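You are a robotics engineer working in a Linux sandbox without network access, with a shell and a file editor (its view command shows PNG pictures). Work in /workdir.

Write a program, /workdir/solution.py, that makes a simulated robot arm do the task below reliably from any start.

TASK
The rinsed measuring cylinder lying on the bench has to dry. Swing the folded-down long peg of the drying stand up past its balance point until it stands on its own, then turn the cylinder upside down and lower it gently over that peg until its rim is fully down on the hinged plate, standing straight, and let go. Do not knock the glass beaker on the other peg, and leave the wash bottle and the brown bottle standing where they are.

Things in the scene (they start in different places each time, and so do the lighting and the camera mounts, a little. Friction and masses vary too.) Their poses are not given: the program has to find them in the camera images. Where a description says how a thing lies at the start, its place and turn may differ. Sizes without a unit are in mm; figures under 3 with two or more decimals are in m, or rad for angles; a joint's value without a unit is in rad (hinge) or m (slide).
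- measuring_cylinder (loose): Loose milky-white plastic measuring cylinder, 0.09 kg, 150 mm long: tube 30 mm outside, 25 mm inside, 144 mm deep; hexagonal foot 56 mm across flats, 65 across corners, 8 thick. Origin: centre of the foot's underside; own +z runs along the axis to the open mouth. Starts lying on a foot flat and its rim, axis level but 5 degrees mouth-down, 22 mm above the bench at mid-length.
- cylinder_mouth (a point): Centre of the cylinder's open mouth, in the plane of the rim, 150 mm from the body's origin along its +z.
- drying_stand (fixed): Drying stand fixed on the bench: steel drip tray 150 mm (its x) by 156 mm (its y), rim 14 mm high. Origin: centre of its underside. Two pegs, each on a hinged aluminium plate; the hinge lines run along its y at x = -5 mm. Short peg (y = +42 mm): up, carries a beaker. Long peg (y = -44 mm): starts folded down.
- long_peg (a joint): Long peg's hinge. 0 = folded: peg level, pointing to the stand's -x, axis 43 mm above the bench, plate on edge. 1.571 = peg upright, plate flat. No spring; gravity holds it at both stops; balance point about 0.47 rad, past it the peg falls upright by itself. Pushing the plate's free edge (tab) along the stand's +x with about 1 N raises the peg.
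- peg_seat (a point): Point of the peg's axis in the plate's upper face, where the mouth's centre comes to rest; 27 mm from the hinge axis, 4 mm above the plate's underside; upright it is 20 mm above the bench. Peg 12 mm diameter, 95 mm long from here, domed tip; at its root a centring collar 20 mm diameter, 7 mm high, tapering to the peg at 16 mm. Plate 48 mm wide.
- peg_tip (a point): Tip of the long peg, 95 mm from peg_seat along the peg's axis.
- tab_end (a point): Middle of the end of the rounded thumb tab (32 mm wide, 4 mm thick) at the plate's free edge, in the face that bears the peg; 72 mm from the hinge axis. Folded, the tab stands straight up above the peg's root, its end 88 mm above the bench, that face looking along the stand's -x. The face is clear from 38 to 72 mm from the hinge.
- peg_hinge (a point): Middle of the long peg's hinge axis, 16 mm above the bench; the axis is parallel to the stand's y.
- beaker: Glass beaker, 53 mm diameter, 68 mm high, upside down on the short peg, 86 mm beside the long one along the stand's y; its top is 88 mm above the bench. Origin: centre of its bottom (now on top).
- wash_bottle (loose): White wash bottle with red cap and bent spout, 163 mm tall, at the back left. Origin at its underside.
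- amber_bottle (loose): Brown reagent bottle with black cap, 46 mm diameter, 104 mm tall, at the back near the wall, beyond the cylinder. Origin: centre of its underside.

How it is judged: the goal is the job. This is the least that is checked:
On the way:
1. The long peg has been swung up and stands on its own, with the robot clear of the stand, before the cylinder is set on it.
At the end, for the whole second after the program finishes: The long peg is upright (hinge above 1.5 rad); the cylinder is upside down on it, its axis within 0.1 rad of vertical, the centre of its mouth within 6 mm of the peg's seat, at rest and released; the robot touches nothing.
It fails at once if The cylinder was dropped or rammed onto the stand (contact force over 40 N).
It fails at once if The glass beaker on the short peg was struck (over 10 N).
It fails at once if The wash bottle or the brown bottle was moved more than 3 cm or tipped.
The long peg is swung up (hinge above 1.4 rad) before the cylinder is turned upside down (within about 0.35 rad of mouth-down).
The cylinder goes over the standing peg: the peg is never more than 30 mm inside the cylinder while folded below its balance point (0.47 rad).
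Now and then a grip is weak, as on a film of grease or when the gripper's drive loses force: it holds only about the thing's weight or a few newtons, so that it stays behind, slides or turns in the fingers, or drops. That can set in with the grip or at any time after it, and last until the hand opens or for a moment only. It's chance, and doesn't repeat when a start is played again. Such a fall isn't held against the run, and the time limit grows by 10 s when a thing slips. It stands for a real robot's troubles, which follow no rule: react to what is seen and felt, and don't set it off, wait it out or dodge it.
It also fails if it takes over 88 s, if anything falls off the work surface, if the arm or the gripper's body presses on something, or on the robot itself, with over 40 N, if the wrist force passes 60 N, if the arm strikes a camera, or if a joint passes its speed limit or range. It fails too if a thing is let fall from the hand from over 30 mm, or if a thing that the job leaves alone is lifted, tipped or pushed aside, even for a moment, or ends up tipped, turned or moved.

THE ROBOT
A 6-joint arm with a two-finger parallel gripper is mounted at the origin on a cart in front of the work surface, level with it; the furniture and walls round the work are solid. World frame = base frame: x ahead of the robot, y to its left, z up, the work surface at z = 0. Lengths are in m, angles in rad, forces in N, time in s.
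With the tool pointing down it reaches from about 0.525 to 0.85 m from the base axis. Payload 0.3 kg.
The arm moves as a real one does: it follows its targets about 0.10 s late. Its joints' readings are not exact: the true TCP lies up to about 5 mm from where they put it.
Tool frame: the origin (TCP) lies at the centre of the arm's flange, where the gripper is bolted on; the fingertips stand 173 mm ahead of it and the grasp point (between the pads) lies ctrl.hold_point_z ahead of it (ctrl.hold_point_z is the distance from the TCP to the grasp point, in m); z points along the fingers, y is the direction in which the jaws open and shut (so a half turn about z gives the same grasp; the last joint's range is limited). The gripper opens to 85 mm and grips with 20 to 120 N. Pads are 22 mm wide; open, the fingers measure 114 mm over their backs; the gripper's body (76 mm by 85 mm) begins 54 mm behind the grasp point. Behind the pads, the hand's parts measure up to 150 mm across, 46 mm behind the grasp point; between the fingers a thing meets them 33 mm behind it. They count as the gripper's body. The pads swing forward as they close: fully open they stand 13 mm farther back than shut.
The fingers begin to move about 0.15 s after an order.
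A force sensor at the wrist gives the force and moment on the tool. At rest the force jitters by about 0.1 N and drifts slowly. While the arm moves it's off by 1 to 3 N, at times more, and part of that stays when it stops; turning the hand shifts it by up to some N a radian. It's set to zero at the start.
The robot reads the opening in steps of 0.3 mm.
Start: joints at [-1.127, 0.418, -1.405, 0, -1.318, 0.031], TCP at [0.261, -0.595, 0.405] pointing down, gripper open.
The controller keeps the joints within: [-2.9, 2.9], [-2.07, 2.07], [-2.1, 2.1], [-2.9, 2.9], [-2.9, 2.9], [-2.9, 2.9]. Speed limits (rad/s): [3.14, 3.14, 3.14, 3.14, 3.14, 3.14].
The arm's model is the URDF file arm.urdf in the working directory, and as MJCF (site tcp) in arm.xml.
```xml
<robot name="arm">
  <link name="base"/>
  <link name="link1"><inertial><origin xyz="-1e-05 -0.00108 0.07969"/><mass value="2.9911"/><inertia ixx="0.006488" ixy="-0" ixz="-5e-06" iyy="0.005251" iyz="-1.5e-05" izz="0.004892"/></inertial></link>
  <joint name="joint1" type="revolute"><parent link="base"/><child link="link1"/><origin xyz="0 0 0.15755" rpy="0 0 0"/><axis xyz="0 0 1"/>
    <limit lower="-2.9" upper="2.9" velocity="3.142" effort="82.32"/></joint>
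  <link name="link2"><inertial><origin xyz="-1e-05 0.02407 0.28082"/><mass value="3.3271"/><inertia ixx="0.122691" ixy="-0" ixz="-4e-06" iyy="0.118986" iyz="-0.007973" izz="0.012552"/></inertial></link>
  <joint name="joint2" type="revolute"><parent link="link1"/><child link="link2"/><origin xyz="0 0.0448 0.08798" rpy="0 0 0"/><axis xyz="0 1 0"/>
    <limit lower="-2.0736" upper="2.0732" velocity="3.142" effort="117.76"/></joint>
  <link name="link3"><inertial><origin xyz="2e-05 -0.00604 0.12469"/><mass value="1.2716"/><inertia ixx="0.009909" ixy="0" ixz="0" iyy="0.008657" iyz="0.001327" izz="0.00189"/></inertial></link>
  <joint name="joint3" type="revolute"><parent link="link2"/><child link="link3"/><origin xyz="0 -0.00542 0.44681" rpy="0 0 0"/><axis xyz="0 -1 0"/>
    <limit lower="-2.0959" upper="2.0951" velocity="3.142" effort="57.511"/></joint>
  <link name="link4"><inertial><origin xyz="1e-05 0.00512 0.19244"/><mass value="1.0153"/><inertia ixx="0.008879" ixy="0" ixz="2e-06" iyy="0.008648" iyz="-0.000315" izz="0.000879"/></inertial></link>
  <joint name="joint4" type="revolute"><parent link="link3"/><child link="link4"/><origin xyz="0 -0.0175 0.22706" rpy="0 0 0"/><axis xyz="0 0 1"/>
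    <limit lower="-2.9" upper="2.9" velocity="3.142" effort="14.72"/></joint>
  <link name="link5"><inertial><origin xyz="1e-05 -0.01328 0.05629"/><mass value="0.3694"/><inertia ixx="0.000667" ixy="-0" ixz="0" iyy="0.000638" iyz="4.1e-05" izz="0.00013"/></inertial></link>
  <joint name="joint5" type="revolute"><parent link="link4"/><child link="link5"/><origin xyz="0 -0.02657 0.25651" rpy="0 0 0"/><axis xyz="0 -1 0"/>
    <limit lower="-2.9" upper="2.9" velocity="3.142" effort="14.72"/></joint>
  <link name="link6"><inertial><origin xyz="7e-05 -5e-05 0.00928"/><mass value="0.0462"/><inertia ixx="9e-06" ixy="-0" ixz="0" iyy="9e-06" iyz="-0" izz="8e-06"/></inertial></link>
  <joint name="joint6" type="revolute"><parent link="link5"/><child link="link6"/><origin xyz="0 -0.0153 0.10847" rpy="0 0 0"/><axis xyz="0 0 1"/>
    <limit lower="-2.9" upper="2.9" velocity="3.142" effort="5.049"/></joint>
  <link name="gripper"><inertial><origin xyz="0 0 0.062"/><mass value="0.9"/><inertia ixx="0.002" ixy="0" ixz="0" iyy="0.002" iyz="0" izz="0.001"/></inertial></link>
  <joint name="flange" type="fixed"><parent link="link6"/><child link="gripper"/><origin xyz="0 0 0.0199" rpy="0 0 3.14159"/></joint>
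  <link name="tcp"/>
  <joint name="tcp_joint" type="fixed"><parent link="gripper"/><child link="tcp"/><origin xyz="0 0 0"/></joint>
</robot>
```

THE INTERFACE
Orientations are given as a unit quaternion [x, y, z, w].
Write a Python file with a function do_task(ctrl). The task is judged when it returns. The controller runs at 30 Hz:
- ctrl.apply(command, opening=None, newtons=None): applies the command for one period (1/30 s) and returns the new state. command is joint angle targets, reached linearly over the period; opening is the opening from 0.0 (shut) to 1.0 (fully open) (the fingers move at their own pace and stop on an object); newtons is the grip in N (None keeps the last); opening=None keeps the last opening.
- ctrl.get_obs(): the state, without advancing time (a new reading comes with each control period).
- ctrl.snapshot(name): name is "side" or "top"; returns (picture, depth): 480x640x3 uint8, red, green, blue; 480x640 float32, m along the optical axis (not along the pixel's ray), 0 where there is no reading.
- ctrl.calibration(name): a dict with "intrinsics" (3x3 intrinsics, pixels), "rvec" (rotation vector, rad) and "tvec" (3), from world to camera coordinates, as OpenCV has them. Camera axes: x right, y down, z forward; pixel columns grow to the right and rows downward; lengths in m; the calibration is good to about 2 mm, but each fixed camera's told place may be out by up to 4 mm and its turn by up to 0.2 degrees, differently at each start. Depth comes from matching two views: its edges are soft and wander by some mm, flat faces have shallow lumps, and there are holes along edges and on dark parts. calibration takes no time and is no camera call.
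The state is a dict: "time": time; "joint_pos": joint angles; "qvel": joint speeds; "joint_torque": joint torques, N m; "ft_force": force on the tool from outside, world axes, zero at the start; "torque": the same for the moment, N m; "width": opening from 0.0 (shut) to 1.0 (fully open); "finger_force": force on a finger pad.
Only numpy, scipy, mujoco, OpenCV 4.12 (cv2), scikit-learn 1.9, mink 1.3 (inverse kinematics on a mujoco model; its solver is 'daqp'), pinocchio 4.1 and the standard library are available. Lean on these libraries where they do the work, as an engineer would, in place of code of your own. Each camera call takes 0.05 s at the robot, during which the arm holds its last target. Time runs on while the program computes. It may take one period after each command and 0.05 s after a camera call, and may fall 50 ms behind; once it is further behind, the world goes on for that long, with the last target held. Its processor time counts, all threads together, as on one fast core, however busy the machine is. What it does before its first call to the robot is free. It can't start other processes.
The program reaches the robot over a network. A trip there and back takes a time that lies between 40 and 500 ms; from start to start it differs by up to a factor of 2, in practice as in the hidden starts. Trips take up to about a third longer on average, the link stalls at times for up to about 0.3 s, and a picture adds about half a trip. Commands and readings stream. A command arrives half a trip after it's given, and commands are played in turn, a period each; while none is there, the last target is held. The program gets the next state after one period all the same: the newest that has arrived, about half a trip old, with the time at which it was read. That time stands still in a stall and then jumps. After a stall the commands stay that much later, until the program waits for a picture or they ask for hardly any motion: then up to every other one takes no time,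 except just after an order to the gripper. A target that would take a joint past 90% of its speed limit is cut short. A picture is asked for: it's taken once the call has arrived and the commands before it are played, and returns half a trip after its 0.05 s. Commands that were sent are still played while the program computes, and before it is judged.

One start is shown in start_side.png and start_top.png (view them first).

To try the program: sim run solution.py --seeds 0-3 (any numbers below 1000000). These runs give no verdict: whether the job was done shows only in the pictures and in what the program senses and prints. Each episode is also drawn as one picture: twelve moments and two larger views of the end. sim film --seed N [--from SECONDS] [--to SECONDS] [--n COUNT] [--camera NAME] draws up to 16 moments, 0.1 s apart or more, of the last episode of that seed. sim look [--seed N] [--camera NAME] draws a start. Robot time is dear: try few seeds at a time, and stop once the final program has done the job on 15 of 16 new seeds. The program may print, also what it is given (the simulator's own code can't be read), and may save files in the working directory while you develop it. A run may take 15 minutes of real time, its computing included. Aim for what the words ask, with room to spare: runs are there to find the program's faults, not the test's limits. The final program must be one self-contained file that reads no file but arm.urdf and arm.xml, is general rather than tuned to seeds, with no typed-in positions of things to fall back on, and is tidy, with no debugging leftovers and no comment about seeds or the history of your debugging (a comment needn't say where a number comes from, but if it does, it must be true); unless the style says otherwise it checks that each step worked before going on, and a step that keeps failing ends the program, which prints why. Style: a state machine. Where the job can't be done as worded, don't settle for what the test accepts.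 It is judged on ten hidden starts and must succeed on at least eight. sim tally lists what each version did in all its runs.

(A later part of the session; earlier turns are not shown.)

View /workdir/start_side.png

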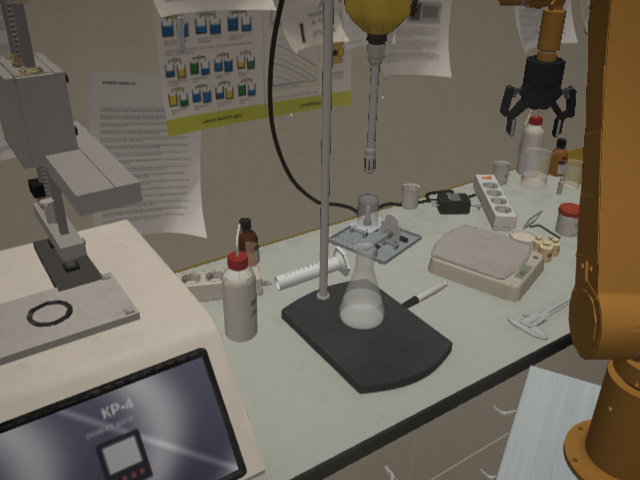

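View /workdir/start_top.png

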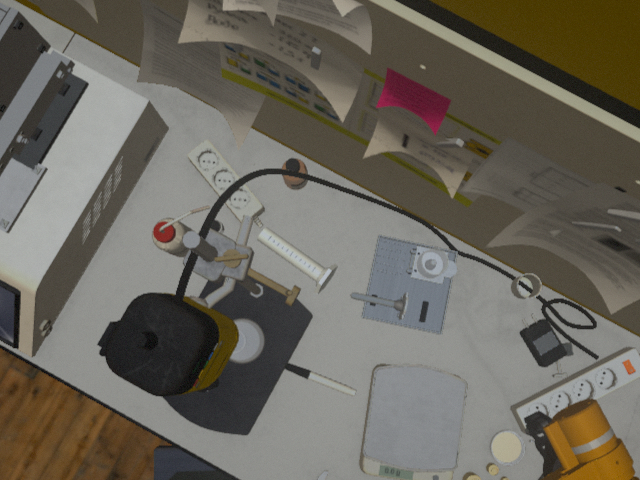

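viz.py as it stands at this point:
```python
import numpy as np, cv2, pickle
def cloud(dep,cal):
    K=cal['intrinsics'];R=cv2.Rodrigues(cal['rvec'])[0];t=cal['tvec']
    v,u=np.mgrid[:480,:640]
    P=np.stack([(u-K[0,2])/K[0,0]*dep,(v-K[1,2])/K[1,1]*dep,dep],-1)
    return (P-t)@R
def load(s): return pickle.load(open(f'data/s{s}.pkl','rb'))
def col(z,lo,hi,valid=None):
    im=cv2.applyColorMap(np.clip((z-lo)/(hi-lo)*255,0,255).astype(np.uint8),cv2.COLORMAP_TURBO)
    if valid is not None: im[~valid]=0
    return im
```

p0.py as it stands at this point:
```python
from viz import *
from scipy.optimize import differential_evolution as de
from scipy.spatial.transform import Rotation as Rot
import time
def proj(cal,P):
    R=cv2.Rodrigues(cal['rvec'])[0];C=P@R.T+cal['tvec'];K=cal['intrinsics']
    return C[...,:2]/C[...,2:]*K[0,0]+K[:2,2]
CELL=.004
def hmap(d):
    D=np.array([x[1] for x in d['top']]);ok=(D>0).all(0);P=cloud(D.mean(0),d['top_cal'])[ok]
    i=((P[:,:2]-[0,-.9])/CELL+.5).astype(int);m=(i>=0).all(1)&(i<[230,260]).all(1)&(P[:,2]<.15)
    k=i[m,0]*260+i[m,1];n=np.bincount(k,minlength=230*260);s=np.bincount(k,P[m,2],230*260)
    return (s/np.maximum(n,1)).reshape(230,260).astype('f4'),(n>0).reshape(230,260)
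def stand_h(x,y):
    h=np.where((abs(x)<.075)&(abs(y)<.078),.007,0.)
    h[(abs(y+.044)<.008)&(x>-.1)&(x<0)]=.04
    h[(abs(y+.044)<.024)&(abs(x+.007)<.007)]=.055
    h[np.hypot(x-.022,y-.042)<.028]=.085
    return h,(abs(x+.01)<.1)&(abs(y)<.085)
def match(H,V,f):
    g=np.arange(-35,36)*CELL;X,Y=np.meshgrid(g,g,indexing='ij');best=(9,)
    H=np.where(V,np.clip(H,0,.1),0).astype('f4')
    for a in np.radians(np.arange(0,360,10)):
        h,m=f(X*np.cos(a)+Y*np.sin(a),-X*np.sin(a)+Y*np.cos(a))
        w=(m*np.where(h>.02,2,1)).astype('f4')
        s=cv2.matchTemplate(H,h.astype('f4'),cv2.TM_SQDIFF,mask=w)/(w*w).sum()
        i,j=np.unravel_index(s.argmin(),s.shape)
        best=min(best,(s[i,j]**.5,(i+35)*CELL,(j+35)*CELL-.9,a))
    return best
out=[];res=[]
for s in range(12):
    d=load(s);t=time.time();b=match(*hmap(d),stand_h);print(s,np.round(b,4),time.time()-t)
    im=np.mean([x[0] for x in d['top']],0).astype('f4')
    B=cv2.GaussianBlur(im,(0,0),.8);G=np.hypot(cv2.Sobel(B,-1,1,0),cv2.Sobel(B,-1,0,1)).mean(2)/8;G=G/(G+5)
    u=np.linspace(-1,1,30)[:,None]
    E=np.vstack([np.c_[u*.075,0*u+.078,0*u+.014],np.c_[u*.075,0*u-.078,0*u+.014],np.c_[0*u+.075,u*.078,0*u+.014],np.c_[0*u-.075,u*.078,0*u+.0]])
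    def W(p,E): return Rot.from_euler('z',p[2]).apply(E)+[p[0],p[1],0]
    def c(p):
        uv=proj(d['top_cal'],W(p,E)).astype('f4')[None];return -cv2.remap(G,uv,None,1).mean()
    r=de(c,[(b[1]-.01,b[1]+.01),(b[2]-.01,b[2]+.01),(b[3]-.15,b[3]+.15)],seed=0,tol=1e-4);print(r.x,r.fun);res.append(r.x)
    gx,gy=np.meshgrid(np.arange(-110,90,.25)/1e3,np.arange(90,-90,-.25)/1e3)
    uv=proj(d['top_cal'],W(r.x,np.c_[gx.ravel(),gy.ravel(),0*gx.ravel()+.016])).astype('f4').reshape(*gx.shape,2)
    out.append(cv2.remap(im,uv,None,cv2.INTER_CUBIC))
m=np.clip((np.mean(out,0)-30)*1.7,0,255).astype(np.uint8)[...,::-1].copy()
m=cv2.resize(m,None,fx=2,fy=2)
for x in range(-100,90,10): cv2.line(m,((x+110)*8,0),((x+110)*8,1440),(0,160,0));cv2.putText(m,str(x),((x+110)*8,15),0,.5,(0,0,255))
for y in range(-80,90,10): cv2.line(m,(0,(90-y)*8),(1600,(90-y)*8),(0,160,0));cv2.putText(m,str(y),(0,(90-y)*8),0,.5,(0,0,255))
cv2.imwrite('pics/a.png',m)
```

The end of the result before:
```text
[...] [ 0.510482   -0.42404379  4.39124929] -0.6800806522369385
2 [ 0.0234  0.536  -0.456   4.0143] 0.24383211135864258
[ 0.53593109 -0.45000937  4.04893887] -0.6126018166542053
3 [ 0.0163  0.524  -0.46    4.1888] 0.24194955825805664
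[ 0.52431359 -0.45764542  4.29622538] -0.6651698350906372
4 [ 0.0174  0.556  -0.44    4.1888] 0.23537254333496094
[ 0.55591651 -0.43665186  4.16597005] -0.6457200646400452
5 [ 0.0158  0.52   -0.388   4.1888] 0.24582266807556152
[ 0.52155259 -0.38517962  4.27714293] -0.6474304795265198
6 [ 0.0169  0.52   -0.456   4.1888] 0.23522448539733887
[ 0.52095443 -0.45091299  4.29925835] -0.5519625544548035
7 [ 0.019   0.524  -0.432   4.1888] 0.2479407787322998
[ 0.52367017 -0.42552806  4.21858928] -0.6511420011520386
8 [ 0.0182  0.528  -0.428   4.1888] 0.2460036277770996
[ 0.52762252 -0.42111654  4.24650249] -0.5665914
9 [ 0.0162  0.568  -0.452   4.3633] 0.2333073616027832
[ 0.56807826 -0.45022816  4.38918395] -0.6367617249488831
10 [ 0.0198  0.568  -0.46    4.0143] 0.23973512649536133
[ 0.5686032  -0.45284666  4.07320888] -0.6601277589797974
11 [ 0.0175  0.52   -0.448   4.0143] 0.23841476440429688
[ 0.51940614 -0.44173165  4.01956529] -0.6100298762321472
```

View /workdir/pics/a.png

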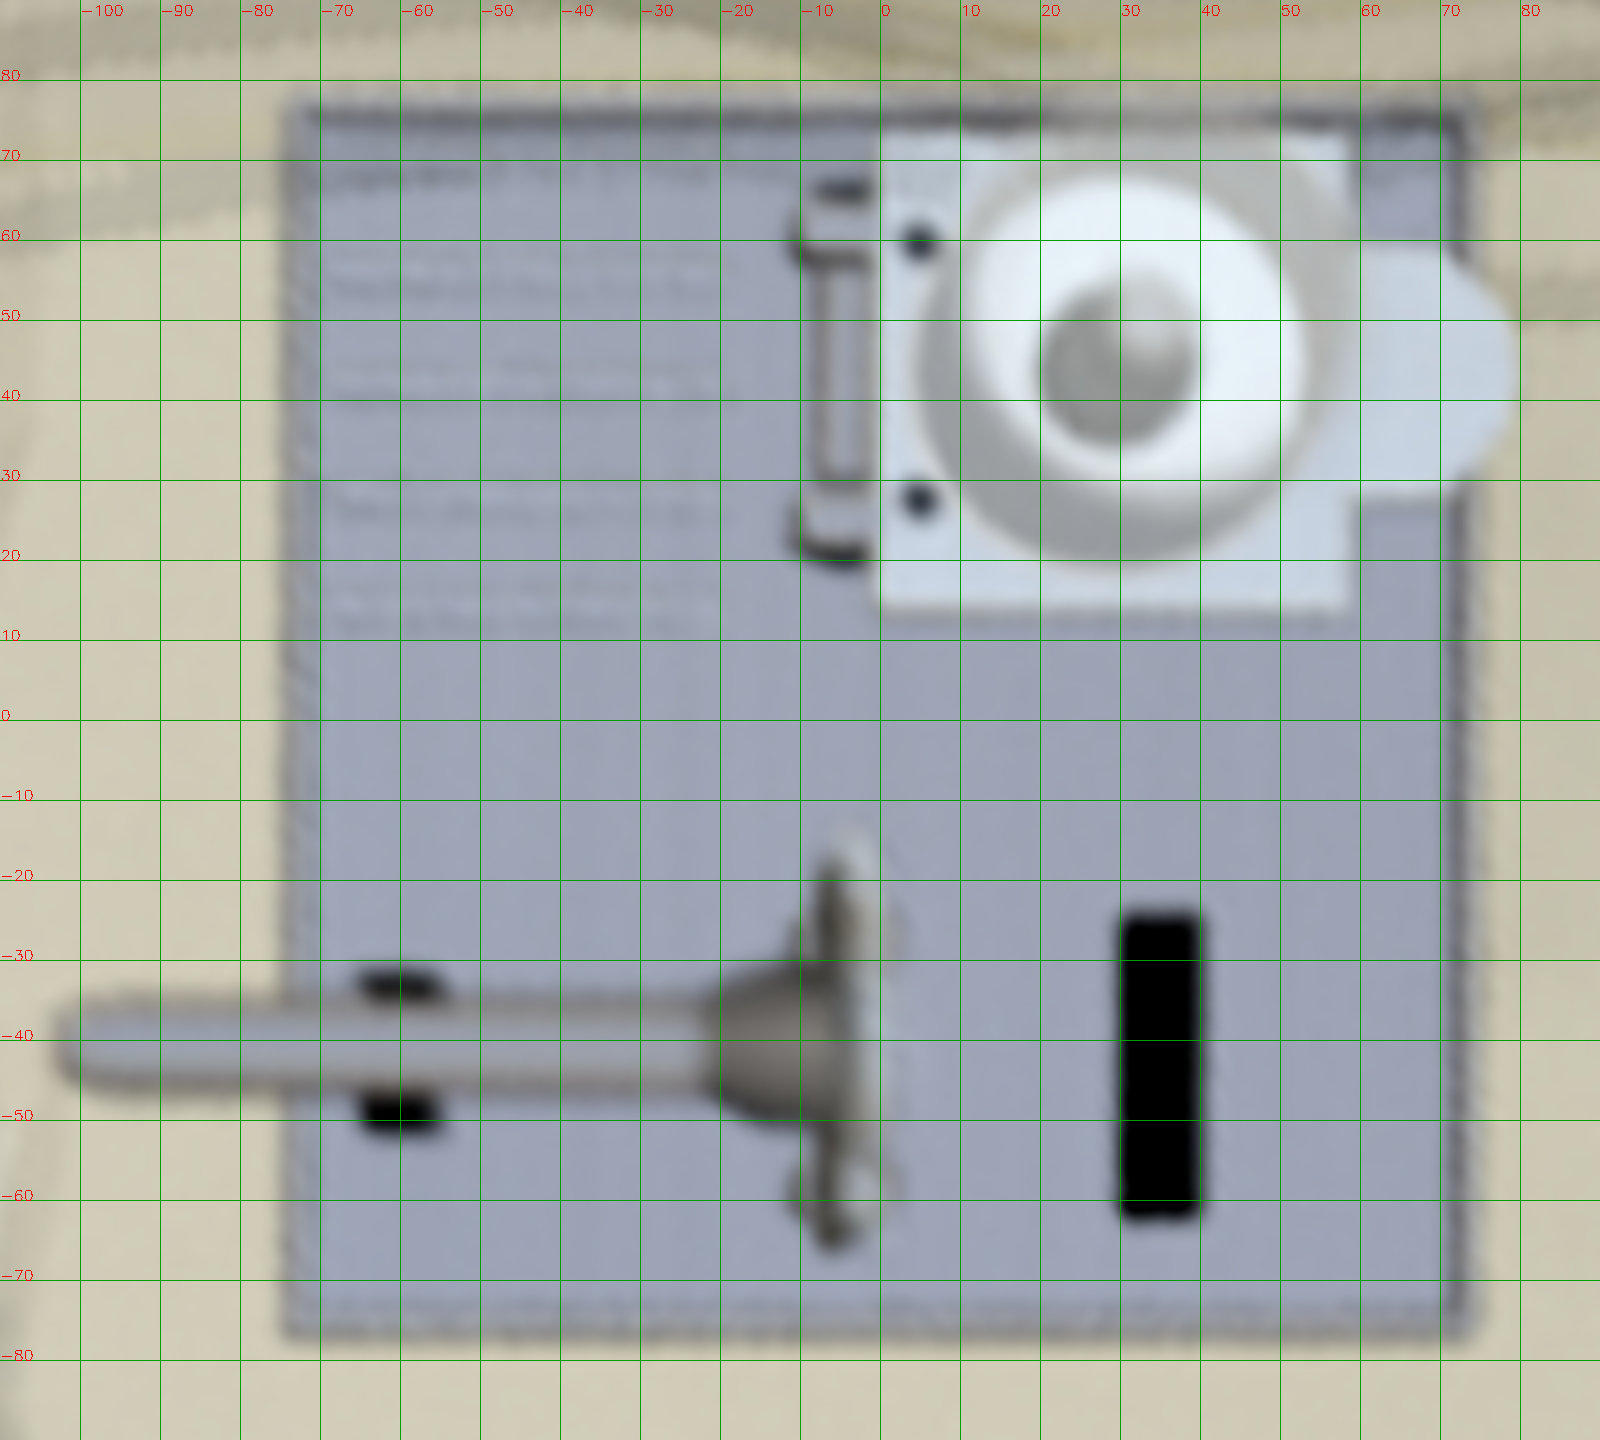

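```bash
cd /workdir; cat > part1.py <<'E'
"""Raise the drying stand's long peg and set the measuring cylinder upside down on it.

A state machine (class Job) on three helpers: model fits to the two cameras' pictures,
a planner that checks arm paths against the depth points of the scene, and the arm itself.
Lengths are in m, angles in rad, forces in N.
"""
import itertools
from collections import namedtuple

import cv2
import mink
import mujoco
import numpy as np
from scipy.interpolate import CubicSpline
from scipy.optimize import differential_evolution
from scipy.spatial import cKDTree
from scipy.spatial.transform import Rotation

cv2.setNumThreads(1)

EX, EY, UP = np.eye(3)

# The cylinder.
LENGTH, TUBE_R, FOOT_R, FOOT_THICK = 0.150, 0.015, 0.0325, 0.008
LYING_DIP, LYING_HEIGHT = np.radians(5), 0.022

# The stand, in its own frame.
TRAY_X, TRAY_Y, TRAY_RIM = 0.075, 0.078, 0.014
HINGE = np.array([-0.005, -0.044, 0.016])
SEAT = HINGE + [0.027, 0.0, 0.004]
PEG_LENGTH, PEG_R = 0.095, 0.006
FOLDED_ROOT = HINGE + [-0.004, 0.0, 0.027]
BEAKER = np.array([0.029, 0.042, 0.020])
BEAKER_R, BEAKER_HEIGHT = 0.0265, 0.068


class Pose(namedtuple("Pose", "p R")):
    """A frame: origin p and rotation matrix R."""

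    def world(self, local):
        return np.asarray(local) @ self.R.T + self.p

    def local(self, world):
        return (np.asarray(world) - self.p) @ self.R

    def moved(self, shift):
        return Pose(self.p + shift, self.R)

    def at_height(self, z):
        return self.moved((z - self.p[2]) * UP)


def unit(v):
    return v / np.maximum(np.linalg.norm(v, axis=-1, keepdims=True), 1e-9)


def turn(rotvec):
    return Rotation.from_rotvec(rotvec).as_matrix()


def heading(angle):
    return np.array([np.cos(angle), np.sin(angle), 0.0])


def azimuth(v):
    return np.arctan2(v[1], v[0])


def angle_between(a, b):
    return np.arccos(np.clip(unit(a) @ unit(b), -1.0, 1.0))


def frame(y, z):
    """Rotation matrix with the given z axis and its y axis as near to y as can be."""
    z = unit(z)
    x = unit(np.cross(y, z))
    return np.column_stack([x, np.cross(z, x), z])


# ---------------------------------------------------------------- vision

class View:
    """The mean of some pictures from one camera."""

    def __init__(self, shots, calibration):
        self.K = calibration["intrinsics"]
        self.R = turn(calibration["rvec"])
        self.eye = -self.R.T @ calibration["tvec"]
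        self.colour = np.mean([s[0] for s in shots], axis=0, dtype=np.float32)
        depths = np.array([s[1] for s in shots])
        self.depth = (depths.sum(0) / np.maximum((depths > 0).sum(0), 1)).astype(np.float32)
        self._gradients = {}

    def project(self, points):
        """Pixel coordinates and depths of world points."""
        c = (points - self.eye) @ self.R.T
        return c[..., :2] / c[..., 2:] * self.K[0, 0] + self.K[:2, 2], c[..., 2]

    def points(self, max_step=np.inf):
        """World points of the depth picture, without those on depth steps over max_step."""
        kernel = np.ones((3, 3), np.uint8)
        far = cv2.dilate(self.depth, kernel)
        near = cv2.erode(np.where(self.depth > 0, self.depth, 9).astype(np.float32), kernel)
        v, u = np.nonzero((self.depth > 0) & (far - near < max_step))
        rays = np.column_stack([(u - self.K[0, 2]) / self.K[0, 0],
                                (v - self.K[1, 2]) / self.K[1, 1], np.ones(len(u))])
        return rays * self.depth[v, u, None] @ self.R + self.eye

    @staticmethod
    def sample(image, uv, method=cv2.INTER_LINEAR):
        return cv2.remap(image, uv.astype(np.float32), None, method)

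    def depth_error(self, points):
        """Measured minus expected depth at points (N, M, 3); NaN where there is no reading."""
        uv, z = self.project(points)
        seen = self.sample(self.depth, uv, cv2.INTER_NEAREST)
        return np.where(seen > 0, seen - z, np.nan)

    def edge_strength(self, points, tangents, blur):
        """Contrast, from 0 to 1, across model edges sampled at points (N, M, 3)."""
        if blur not in self._gradients:
            soft = cv2.GaussianBlur(self.colour, (0, 0), blur)
            self._gradients[blur] = [cv2.Sobel(soft, -1, *d, scale=max(blur, 1.0) / 8)
                                     for d in ((1, 0), (0, 1))]
        uv = self.project(points)[0]
        along = unit(self.project(points + 1e-3 * tangents)[0] - uv)
        gx, gy = (self.sample(g, uv) for g in self._gradients[blur])
        across = np.abs(gx * along[..., 1:] - gy * along[..., :1]).mean(-1)
        return across / (across + 8.0)


def minimise(cost, centre, span, generations=40, population=12):
    """Minimum of cost, which maps (N, n) parameters to N values, within centre +- span."""
    centre, span = np.asarray(centre, float), np.asarray(span, float)
    result = differential_evolution(
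        lambda x: cost(x.T), list(zip(centre - span, centre + span)), x0=centre, rng=0,
        vectorized=True, updating="deferred", polish=False, tol=1e-4, recombination=0.9,
        maxiter=generations, popsize=population)
    return result.x, result.fun


def line_samples(corners, step=0.005):
    """Points and tangents along a polyline."""
    points, tangents = [], []
    for a, b in zip(np.array(corners[:-1]), np.array(corners[1:])):
        n = max(2, round(np.linalg.norm(b - a) / step))
        points.append(a + (np.arange(n)[:, None] + 0.5) / n * (b - a))
        tangents.append(np.tile(unit(b - a), (n, 1)))
    return np.vstack(points), np.vstack(tangents)


def rod_outline(a, b, radius, eye):
    """The two lines that bound a round rod from a to b, seen from eye."""
    side = radius * unit(np.cross(b - a, a - eye))
    return [line_samples([a + s, b + s], 0.003) for s in (side, -side)]


def stand_edges(eye):
    """Points and tangents of the edges of the stand with its peg folded, seen from eye."""
    lines = []
    for out, along in ((TRAY_X * EX, TRAY_Y * EY), (TRAY_Y * EY, TRAY_X * EX)):
        for middle in (out, -out):
            facing = (eye - middle) @ middle > 0
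            middle = middle + (0.0 if facing else TRAY_RIM) * UP
            lines.append(line_samples([middle - along, middle + along], 0.008))
    lines += rod_outline(FOLDED_ROOT - 0.02 * EX, FOLDED_ROOT - 0.09 * EX, PEG_R, eye)
    if unit(eye)[2] > 0.8:
        rubber_stop = [(0.0298, -0.063), (0.0408, -0.063), (0.0408, -0.025), (0.0298, -0.025)]
        short_plate = [(-0.001, 0.070), (-0.001, 0.0125), (0.058, 0.0125), (0.058, 0.026)]
        lines.append(line_samples([(*c, 0.016) for c in rubber_stop + rubber_stop[:1]], 0.002))
        lines.append(line_samples([(*c, 0.020) for c in short_plate], 0.004))
    else:
        lines += rod_outline(BEAKER + 0.02 * UP, BEAKER + BEAKER_HEIGHT * UP, BEAKER_R, eye)
        for y in (-0.024, 0.024):
            lines.append(line_samples([HINGE + [-0.002, y, 0.01], HINGE + [-0.002, y, 0.05]], 0.003))
    return [np.vstack(part) for part in zip(*lines)]


class HeightMap:
    """Heights of the low things within the arm's reach, on a grid."""
    CELL, CORNER, SHAPE, CEILING = 0.004, np.array([0.0, -0.92]), (240, 300), 0.1

    def __init__(self, view):
        points = view.points()
        low = points[np.abs(points[:, 2]) < 0.015]
        points[:, 2] -= np.median(low[:, 2])
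        index = np.rint((points[:, :2] - self.CORNER) / self.CELL).astype(int)
        keep = ((index >= 0) & (index < self.SHAPE)).all(1) & (points[:, 2] < 0.16)
        cell = np.ravel_multi_index(index[keep].T, self.SHAPE)
        count = np.bincount(cell, minlength=np.prod(self.SHAPE))
        total = np.bincount(cell, points[keep, 2], len(count))
        self.z = np.clip(total / np.maximum(count, 1), 0, self.CEILING)
        self.z = self.z.reshape(self.SHAPE).astype(np.float32)

    def matches(self, shape, count):
        """The best separate places (x, y, yaw) for shape(x, y), which gives heights and weights."""
        half = 32
        gx, gy = np.mgrid[-half:half + 1, -half:half + 1] * self.CELL
        yaws = np.radians(np.arange(0, 360, 10))
        errors = []
        for c, s in zip(np.cos(yaws), np.sin(yaws)):
            height, weight = (a.astype(np.float32) for a in shape(c * gx + s * gy, c * gy - s * gx))
            errors.append(cv2.matchTemplate(self.z, height, cv2.TM_SQDIFF, mask=weight)
                          / np.sum(weight ** 2))
        errors = np.array(errors)
        places = []
        for _ in range(count):
            k, i, j = np.unravel_index(errors.argmin(), errors.shape)
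            places.append([*(self.CORNER + (np.array([i, j]) + half) * self.CELL), yaws[k]])
            errors[np.arange(k - 4, k + 5) % len(yaws),
                   max(i - 12, 0):i + 13, max(j - 12, 0):j + 13] = np.inf
        return places


def stand_shape(x, y):
    height = np.where((abs(x) < TRAY_X) & (abs(y) < TRAY_Y), 0.007, 0.0)
    height[(abs(y - HINGE[1]) < 0.008) & (x > -0.1) & (x < 0)] = 0.040
    height[(abs(y - HINGE[1]) < 0.024) & (abs(x + 0.007) < 0.007)] = 0.055
    height[np.hypot(x - BEAKER[0], y - BEAKER[1]) < 0.028] = 0.085
    return height, ((abs(x + 0.01) < 0.1) & (abs(y) < 0.085)) * np.where(height > 0.02, 2.0, 1.0)


def cylinder_shape(x, y):
    height = np.where((abs(x) < LENGTH / 2) & (abs(y) < TUBE_R), 0.033 - x * LYING_DIP, 0.0)
    height[(abs(x + 0.07) < 0.007) & (abs(y) < 0.028)] = 0.045
    return height, ((abs(x) < 0.095) & (abs(y) < 0.04)) * np.where(height > 0, 1.5, 1.0)


def find_stand(top, heights):
    """The stand's frame and the quality of the fit."""
    def refine(guess, span, blur):
        eye = Pose(np.array([*guess[:2], 0.0]), turn(guess[2] * UP)).local(top.eye)
        points, tangents = stand_edges(eye)

        def cost(x):
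            spin = turn(x[:, 2:] * UP).transpose(0, 2, 1)
            origin = (x * [1, 1, 0])[:, None]
            return -top.edge_strength(points @ spin + origin, tangents @ spin, blur).mean(1)
        return minimise(cost, guess, span, generations=25)

    rough = min((refine(g, [0.016, 0.016, 0.2], 1.5) for g in heights.matches(stand_shape, 2)),
                key=lambda fit: fit[1])[0]
    x, cost = refine(rough, [0.003, 0.003, 0.03], 0.7)
    return Pose(np.array([*x[:2], 0.0]), turn(x[2] * UP)), -cost


def side_camera_shift(side, stand):
    """The shift of the side camera that makes it see the stand where the top camera does."""
    points, tangents = stand_edges(stand.local(side.eye))
    points, tangents = stand.world(points), tangents @ stand.R.T
    x = np.zeros(2)
    for span, blur in ((0.018, 1.2), (0.003, 0.7)):
        x, cost = minimise(
            lambda s: -side.edge_strength(points - (s @ side.R[:2])[:, None], tangents, blur).mean(1),
            x, [span, span], generations=20, population=40)
    return x @ side.R[:2], -cost


HEX_CORNERS = FOOT_R * np.array([heading(a) for a in np.radians(np.arange(30, 390, 60))])
HEX_NEXT = np.roll(HEX_CORNERS, -1, axis=0)
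HEX_NORMALS = np.repeat(unit(HEX_CORNERS + HEX_NEXT), 3, axis=0)
HEX_TANGENTS = np.repeat(unit(HEX_NEXT - HEX_CORNERS), 3, axis=0)
HEX_POINTS = np.array([a + t * (b - a) for a, b in zip(HEX_CORNERS, HEX_NEXT) for t in (0.2, 0.5, 0.8)])


def cylinder_evidence(view, origin, R, blur):
    """How well one view bears out each of N cylinder poses: scores of its edges and its depth."""
    n = len(origin)
    axis, origin, to_world = R[:, None, :, 2], origin[:, None], R.transpose(0, 2, 1)
    sight = unit(view.eye - origin - LENGTH / 2 * axis)
    mouth_facing = np.sum(sight * axis, -1)
    side = unit(np.cross(axis, sight))
    front = np.cross(side, axis)

    stations = np.linspace(0.016, LENGTH - 0.004, 16)[None, :, None]
    spine = origin + stations * axis
    # Seen from the foot's end, the foot hides the nearest stretch of the tube.
    hidden = -mouth_facing * (FOOT_R - 0.005) / np.sqrt(1.0001 - mouth_facing ** 2)
    tube_seen = stations[..., 0] > hidden
    arc = np.linspace(-1.0, 1.0, 7)[None, :, None]
    outward = front * np.where(mouth_facing > 0, 1.0, -1.0)[..., None]
    rim = origin + LENGTH * axis + TUBE_R * (np.sin(arc) * side - np.cos(arc) * outward)
    foot = origin + HEX_POINTS @ to_world
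    flat_facing = np.sum(HEX_NORMALS @ to_world * sight, -1) > 0

    points = np.concatenate([spine + TUBE_R * side, spine - TUBE_R * side, rim,
                             foot, foot + FOOT_THICK * axis], 1)
    tangents = np.concatenate([np.repeat(axis, 32, 1), np.cos(arc) * side + np.sin(arc) * outward,
                               HEX_TANGENTS @ to_world, HEX_TANGENTS @ to_world], 1)
    weights = np.concatenate([tube_seen, tube_seen, np.ones((n, 7)),
                              0.7 * (flat_facing | (mouth_facing < 0)),
                              0.7 * (flat_facing | (mouth_facing > 0))], 1)
    weights = weights * ~(view.depth_error(points) < -0.06)
    edges = (view.edge_strength(points, tangents, blur) * weights).sum(1) / (weights.sum(1) + 10)

    foot_face = origin + 0.6 * HEX_POINTS[1::3] @ to_world
    surface = np.concatenate([spine + TUBE_R * front, foot_face], 1)
    weights = np.concatenate([tube_seen, np.repeat(np.abs(mouth_facing), 6, 1)], 1)
    error = view.depth_error(surface)
    match = np.clip(1.5 - np.abs(error - 0.003) / 0.014, 0.0, 1.0)
    match = np.where(np.isnan(error) | (error < -0.02), 0.3, match)
    return edges, (match * weights).sum(1) / weights.sum(1)


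CylinderFit = namedtuple("CylinderFit", "pose edges depth")


def fit_cylinder(views, guess, pivot, span, stages=((2.0, 30), (0.7, 30))):
    """Fit the cylinder near the pose guess.

    span bounds the shifts along the guess's x, y, z and the turns about them,
    which are made about the point of the axis that lies pivot from the foot.
    """
    centre = guess.world(pivot * UP)

    def poses(x):
        R = guess.R @ Rotation.from_euler("YXZ", x[:, [4, 3, 5]]).as_matrix()
        return centre + x[:, :3] @ guess.R.T - pivot * R[:, :, 2], R

    def evidence(x, blur):
        return np.mean([cylinder_evidence(v, *poses(x), blur) for v in views], axis=0)

    x, span = np.zeros(6), np.array(span)
    for blur, generations in stages:
        x, _ = minimise(lambda y: -np.array([1.0, 0.5]) @ evidence(y, blur), x, span, generations, 10)
        span = np.minimum(span, [0.005, 0.005, 0.008, 0.06, 0.06, 0.5])
    origin, R = poses(x[None])
    return CylinderFit(Pose(origin[0], R[0]), *evidence(x[None], blur)[:, 0])


def lying_pose(x, y, yaw):
    axis = np.cos(LYING_DIP) * heading(yaw) - np.sin(LYING_DIP) * UP
    return Pose(np.array([x, y, LYING_HEIGHT]) - LENGTH / 2 * axis, frame(heading(yaw + np.pi / 2), axis))
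E
cat > t1.py <<'E'
exec(open('part1.py').read())
import pickle,time
def draw_pts(im,v,P,k,o,c):
    for u in v.project(P)[0]: cv2.circle(im,tuple(np.rint((u-o+.5)*k-.5).astype(int)),1,c,-1)
def cylpts(v,pose):
    ax=pose.R[:,2];L=rod_outline(pose.p,pose.p+LENGTH*ax,TUBE_R,v.eye)
    return np.vstack([L[0][0],L[1][0],pose.world(HEX_POINTS),pose.world(HEX_POINTS+FOOT_THICK*UP),pose.world([heading(a)*TUBE_R+LENGTH*UP for a in np.arange(0,6.3,.4)])])
def crop(v,centre,w,h,k):
    o=np.rint(v.project(centre)[0]-[w/2,h/2]).astype(int)
    return cv2.resize(np.clip(cv2.getRectSubPix(v.colour,(w,h),(float(o[0]+(w-1)/2),float(o[1]+(h-1)/2)))*1.2,0,255).astype(np.uint8)[...,::-1],None,fx=k,fy=k,interpolation=cv2.INTER_CUBIC),o
if __name__=='__main__':
  T=[]
  for s in range(12):
    d=pickle.load(open(f'data/s{s}.pkl','rb'));t=time.process_time()
    top,side=(View(d[n][:2],d[n+'_cal']) for n in('top','side'))
    H=HeightMap(top);st,q=find_stand(top,H);t1=time.process_time();sh,q2=side_camera_shift(side,st);side.eye=side.eye+sh
    t2=time.process_time()
    ms=H.matches(cylinder_shape,2)
    f=fit_cylinder([top],lying_pose(*ms[0]),.075,[.001,.012,.015,.2,.01,.02])
    f2=fit_cylinder([top,side],lying_pose(*ms[0]),.075,[.015,.012,.015,.2,.2,.5])
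    print(s,st.p.round(4),round(q,2),(sh*1e3).round(1),round(q2,2),f.pose.p.round(3),np.round(f[1:],2),((f2.pose.p-f.pose.p)*1e3).round(1),(f2.pose.R[:,2]-f.pose.R[:,2]).round(3),np.round([t1-t,t2-t1,time.process_time()-t2],2))
    row=[]
    for v in(top,side):
        im,o=crop(v,(st.p+f.pose.p)/2+[0.01,.03,.02],230 if v is top else 200,150,4)
        draw_pts(im,v,st.world(stand_edges(st.local(v.eye))[0]),4,o,(0,0,255));draw_pts(im,v,cylpts(v,f.pose),4,o,(255,0,0));row.append(im)
    T.append(np.hstack(row))
  cv2.imwrite('pics/a.png',np.vstack([T[2],T[5],T[11]]))
E
OMP_NUM_THREADS=1 python t1.py
```

View /workdir/pics/a.png

```text
0 [ 0.5032 -0.4751  0.    ] 0.62 [ 1.5 -1.3  3.6] 0.47 [ 0.581 -0.351  0.031] [0.41 0.99] [-2.3  1.8 -4.4] [ 0.012 -0.008  0.014] [0.38 0.15 0.57]
1 [ 0.5109 -0.4242  0.    ] 0.61 [ 0.6  2.8 -4.3] 0.48 [ 0.57  -0.306  0.028] [0.46 0.99] [ 1.2 -0.  -1.3] [-0.006  0.007  0.021] [0.4  0.14 0.6 ]
2 [ 0.5371 -0.4501  0.    ] 0.58 [-3.9 -2.7  1.2] 0.49 [ 0.531 -0.291  0.027] [0.53 0.99] [ 0.5 -0.1 -6. ] [-0.002  0.006  0.003] [0.41 0.15 0.6 ]
3 [ 0.5249 -0.4579  0.    ] 0.62 [-2.2  2.1 -5.4] 0.53 [ 0.558 -0.304  0.031] [0.44 0.98] [-3.   3.3 -3.9] [ 0.008 -0.008 -0.006] [0.46 0.14 0.62]
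4 [ 0.5564 -0.4366  0.    ] 0.59 [-3.7 -0.5 -2.4] 0.5 [ 0.549 -0.305  0.028] [0.46 0.99] [-0.1 -0.7  0.3] [-0.004  0.003 -0.002] [0.49 0.17 0.67]
5 [ 0.5221 -0.3851  0.    ] 0.58 [-1.2  1.  -2.6] 0.52 [ 0.612 -0.308  0.031] [0.49 0.98] [ 1.5 -0.1 -5.8] [-0.013  0.01   0.028] [0.48 0.18 0.73]
6 [ 0.5213 -0.4511  0.    ] 0.51 [-1.4  2.2 -4.7] 0.49 [ 0.574 -0.343  0.028] [0.44 0.98] [-0.8 -0.7 -4.3] [-0.002  0.003  0.004] [0.48 0.17 0.75]
7 [ 0.5236 -0.4256  0.    ] 0.59 [-1.3 -1.4  1.3] 0.53 [ 0.572 -0.318  0.03 ] [0.46 0.99] [ 0.8  0.2 -0.9] [-0.004  0.003  0.009] [0.46 0.17 0.73]
8 [ 0.5284 -0.4214  0.    ] 0.57 [-0.2  0.9 -1.7] 0.5 [ 0.594 -0.314  0.028] [0.45 1.  ] [-5.4  3.6  2.1] [ 0.006 -0.009 -0.015] [0.47 0.17 0.74]
9 [ 0.5689 -0.4504  0.    ] 0.58 [-0.4 -0.7  0.7] 0.5 [ 0.587 -0.279  0.032] [0.51 0.98] [ 0.1  1.1 -5.1] [ 0.006 -0.004 -0.002] [0.49 0.15 0.69]
10 [ 0.5702 -0.4535  0.    ] 0.6 [-0.8 -1.6  2.2] 0.47 [ 0.573 -0.319  0.029] [0.41 0.99] [ 0.3 -0.1 -2.5] [-0.002  0.003  0.016] [0.46 0.17 0.75]
11 [ 0.521  -0.4419  0.    ] 0.56 [-14.2  -3.3  -6.9] 0.37 [ 0.541 -0.285  0.027] [0.43 1.  ] [-2.2  2.1 -3.5] [ 0.003 -0.005 -0.015] [0.4  0.13 0.61]
```

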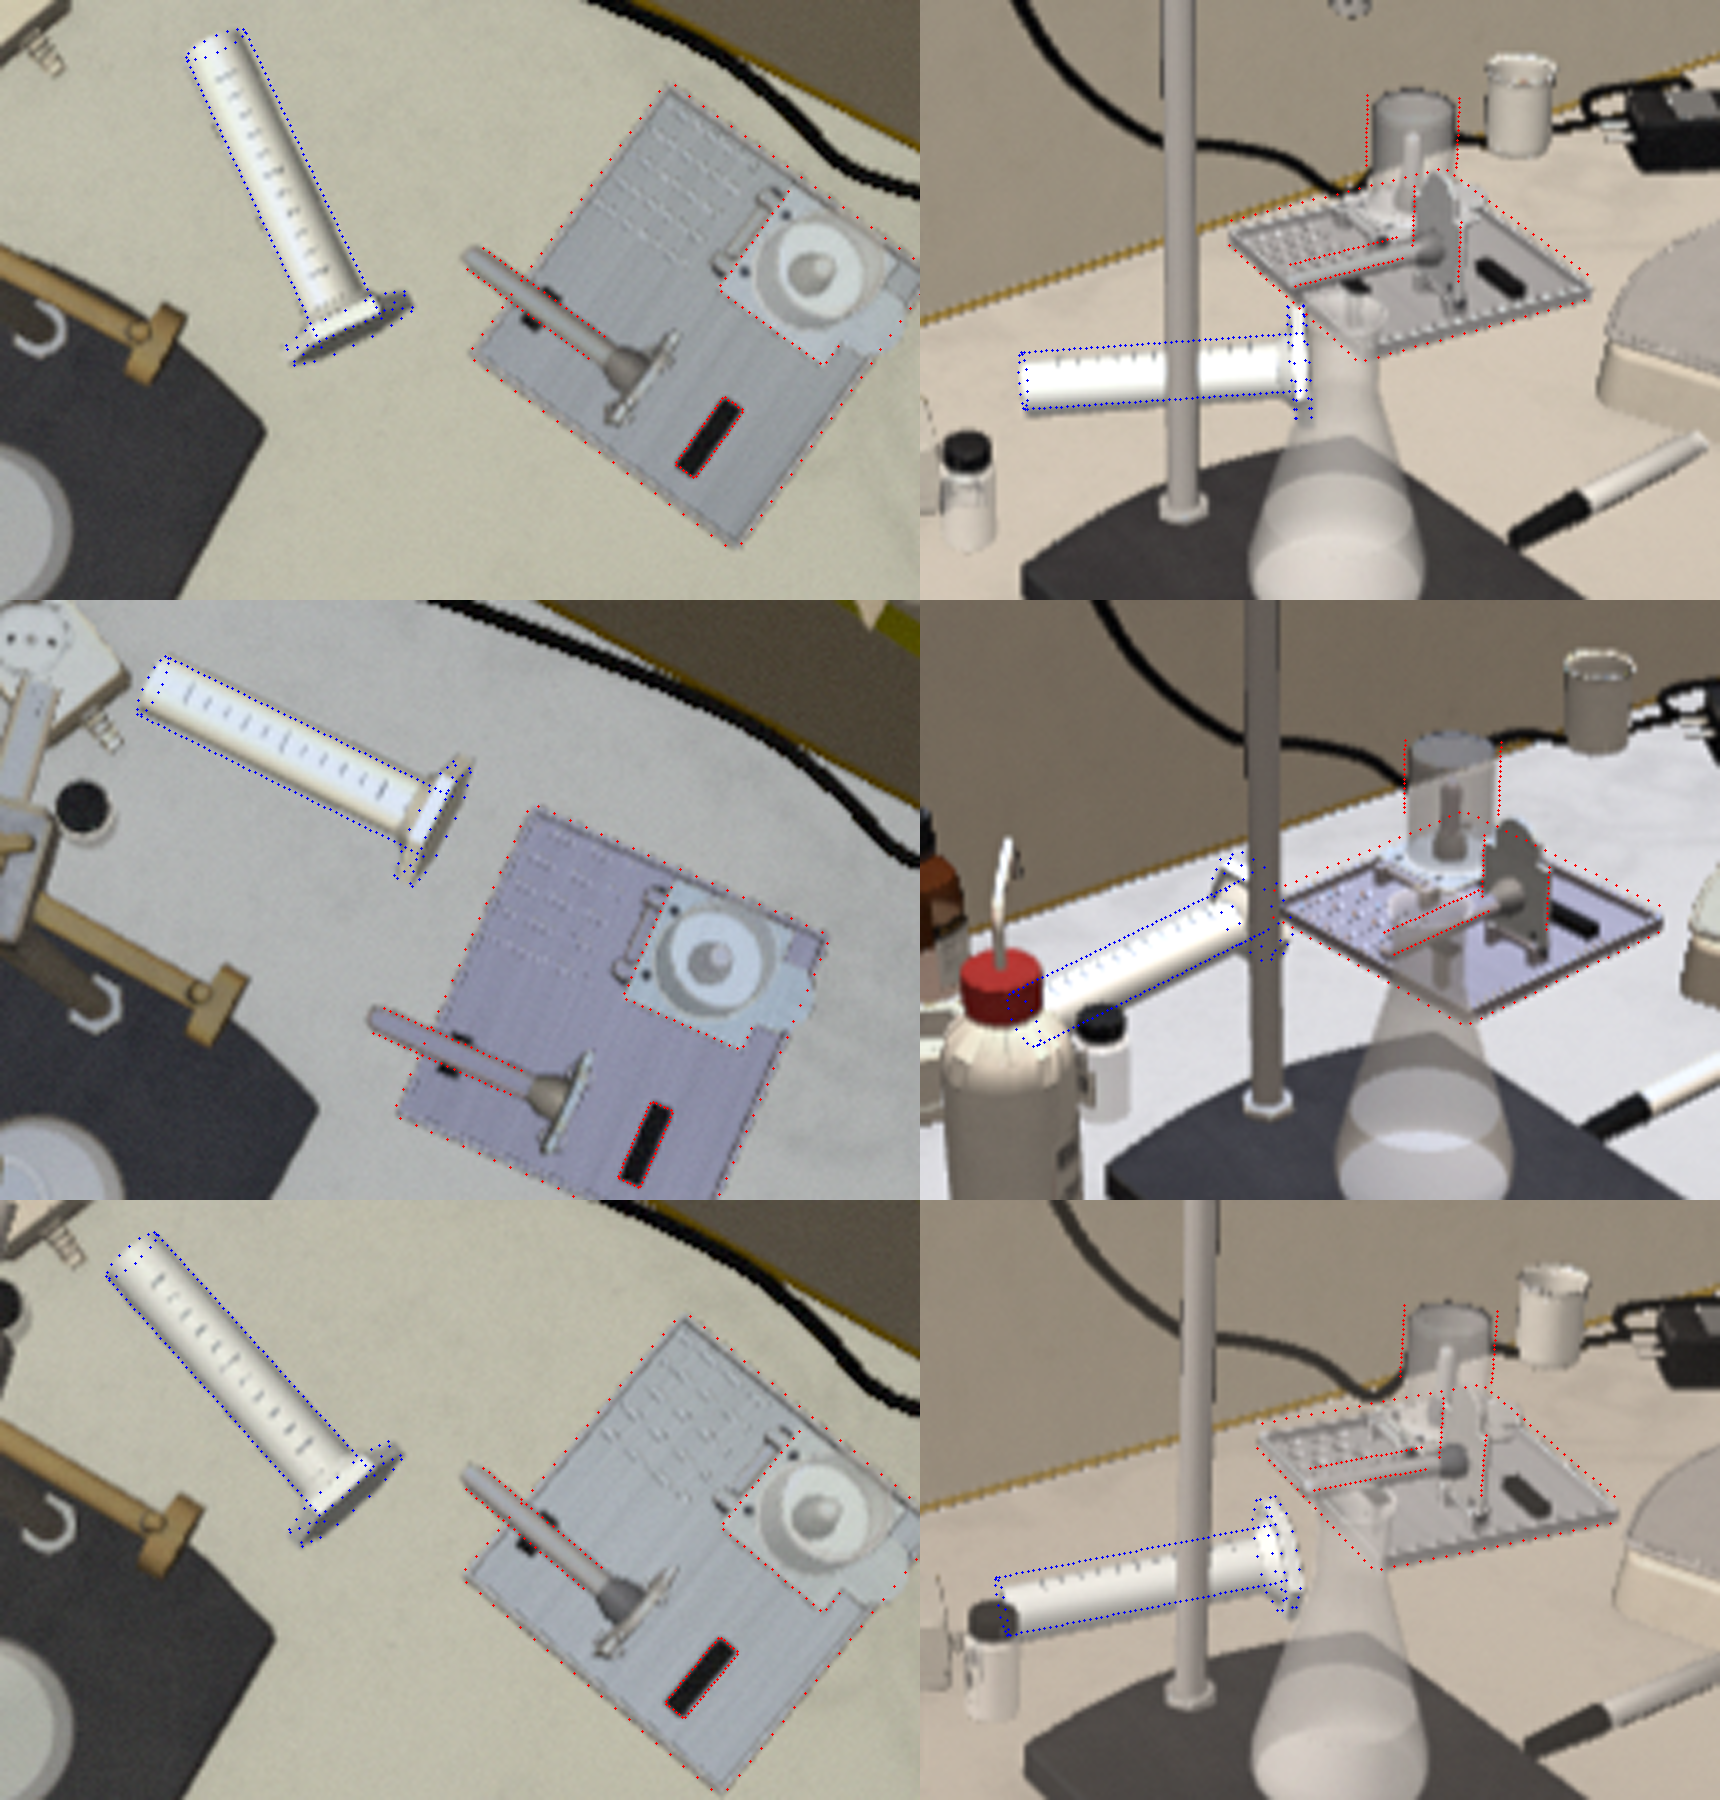

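```bash
cd /workdir; cat > t2.py <<'E'
from t1 import *
from scipy.optimize import minimize
S=[]
for s in range(12):
    d=pickle.load(open(f'data/s{s}.pkl','rb'))
    top,side=(View(d[n],d[n+'_cal']) for n in('top','side'))
    H=HeightMap(top);st,q=find_stand(top,H);sh,q2=side_camera_shift(side,st);S.append((side,st,sh@side.R[:2].T))
def edges(eye,p):
    rim,br,zb,grow,z0=p;L=[]
    for out, along in ((TRAY_X * EX, TRAY_Y * EY), (TRAY_Y * EY, TRAY_X * EX)):
        for m in (out, -out):
            f=(eye-m)@m>0;m=m+(z0 if f else rim)*UP+grow*unit(m);L.append(line_samples([m-along,m+along],.008))
    L+=rod_outline(FOLDED_ROOT - 0.02 * EX, FOLDED_ROOT - 0.09 * EX, PEG_R, eye)
    L+=rod_outline(BEAKER + 0.02 * UP, BEAKER + BEAKER_HEIGHT * UP, br, eye)
    for y in (-0.024, 0.024): L.append(line_samples([HINGE + [-0.002, y, 0.01], HINGE + [-0.002, y, 0.05]], 0.003))
    L.append(line_samples([(.0408,-.03,.016),(.0408,-.063,.016),(.0408,-.063,zb),(.0298,-.063,zb),(.0298,-.045,zb)],.002))
    return [np.vstack(x) for x in zip(*L)]
p=np.array([.01,.024,.005,0,0.])
def sc(side,st,sh,p):
    P,T=edges(st.local(side.eye),p);return -side.edge_strength(st.world(P)-(sh@side.R[:2])[:,None],T@st.R.T,.7).mean(1)
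for it in range(3):
    S=[(a,b,minimise(lambda x:sc(a,b,x,p),c,[.005,.005],15,20)[0]) for a,b,c in S]
    for k,rng in enumerate([(.003,.016),(.021,.028),(0,.012),(-.003,.003),(-.003,.005)]):
        g=np.linspace(*rng,14);v=[]
        for x in g:
            q=p.copy();q[k]=x;v.append(np.mean([sc(a,b,c[None],q) for a,b,c in S]))
        p[k]=g[np.argmin(v)]
    print(p,min(v))
print(np.round([c*1e3 for a,b,c in S],1))
T=[]
for i in (0,2,5,11):
    v,st,sh=S[i];v.eye=v.eye+sh@v.R[:2];im,o=crop(v,st.p+.03*UP,110,80,8);draw_pts(im,v,st.world(edges(st.local(v.eye),p)[0]),8,o,(0,0,255));T.append(im)
cv2.imwrite('pics/a.png',np.vstack([np.hstack(T[:2]),np.hstack(T[2:])]))
E
OMP_NUM_THREADS=1 python t2.py
```

View /workdir/pics/a.png

```text
[ 0.008       0.02423077  0.00461538 -0.00023077  0.00069231] -0.555905993902528
[0.008      0.02423077 0.00461538 0.00023077 0.00069231] -0.5564076867734683
[0.008      0.02476923 0.00461538 0.00023077 0.00069231] -0.5565660847599797
[[-1.4 -4.4]
 [ 0.5  7.4]
 [ 4.9 -1.7]
 [ 1.2  6.3]
 [ 4.1  5.7]
 [ 1.5  2.5]
 [ 1.6  4.6]
 [ 2.8  1.7]
 [ 0.4  4.8]
 [ 1.5 -1.5]
 [ 2.3  1. ]
 [15.1  7.1]]
```

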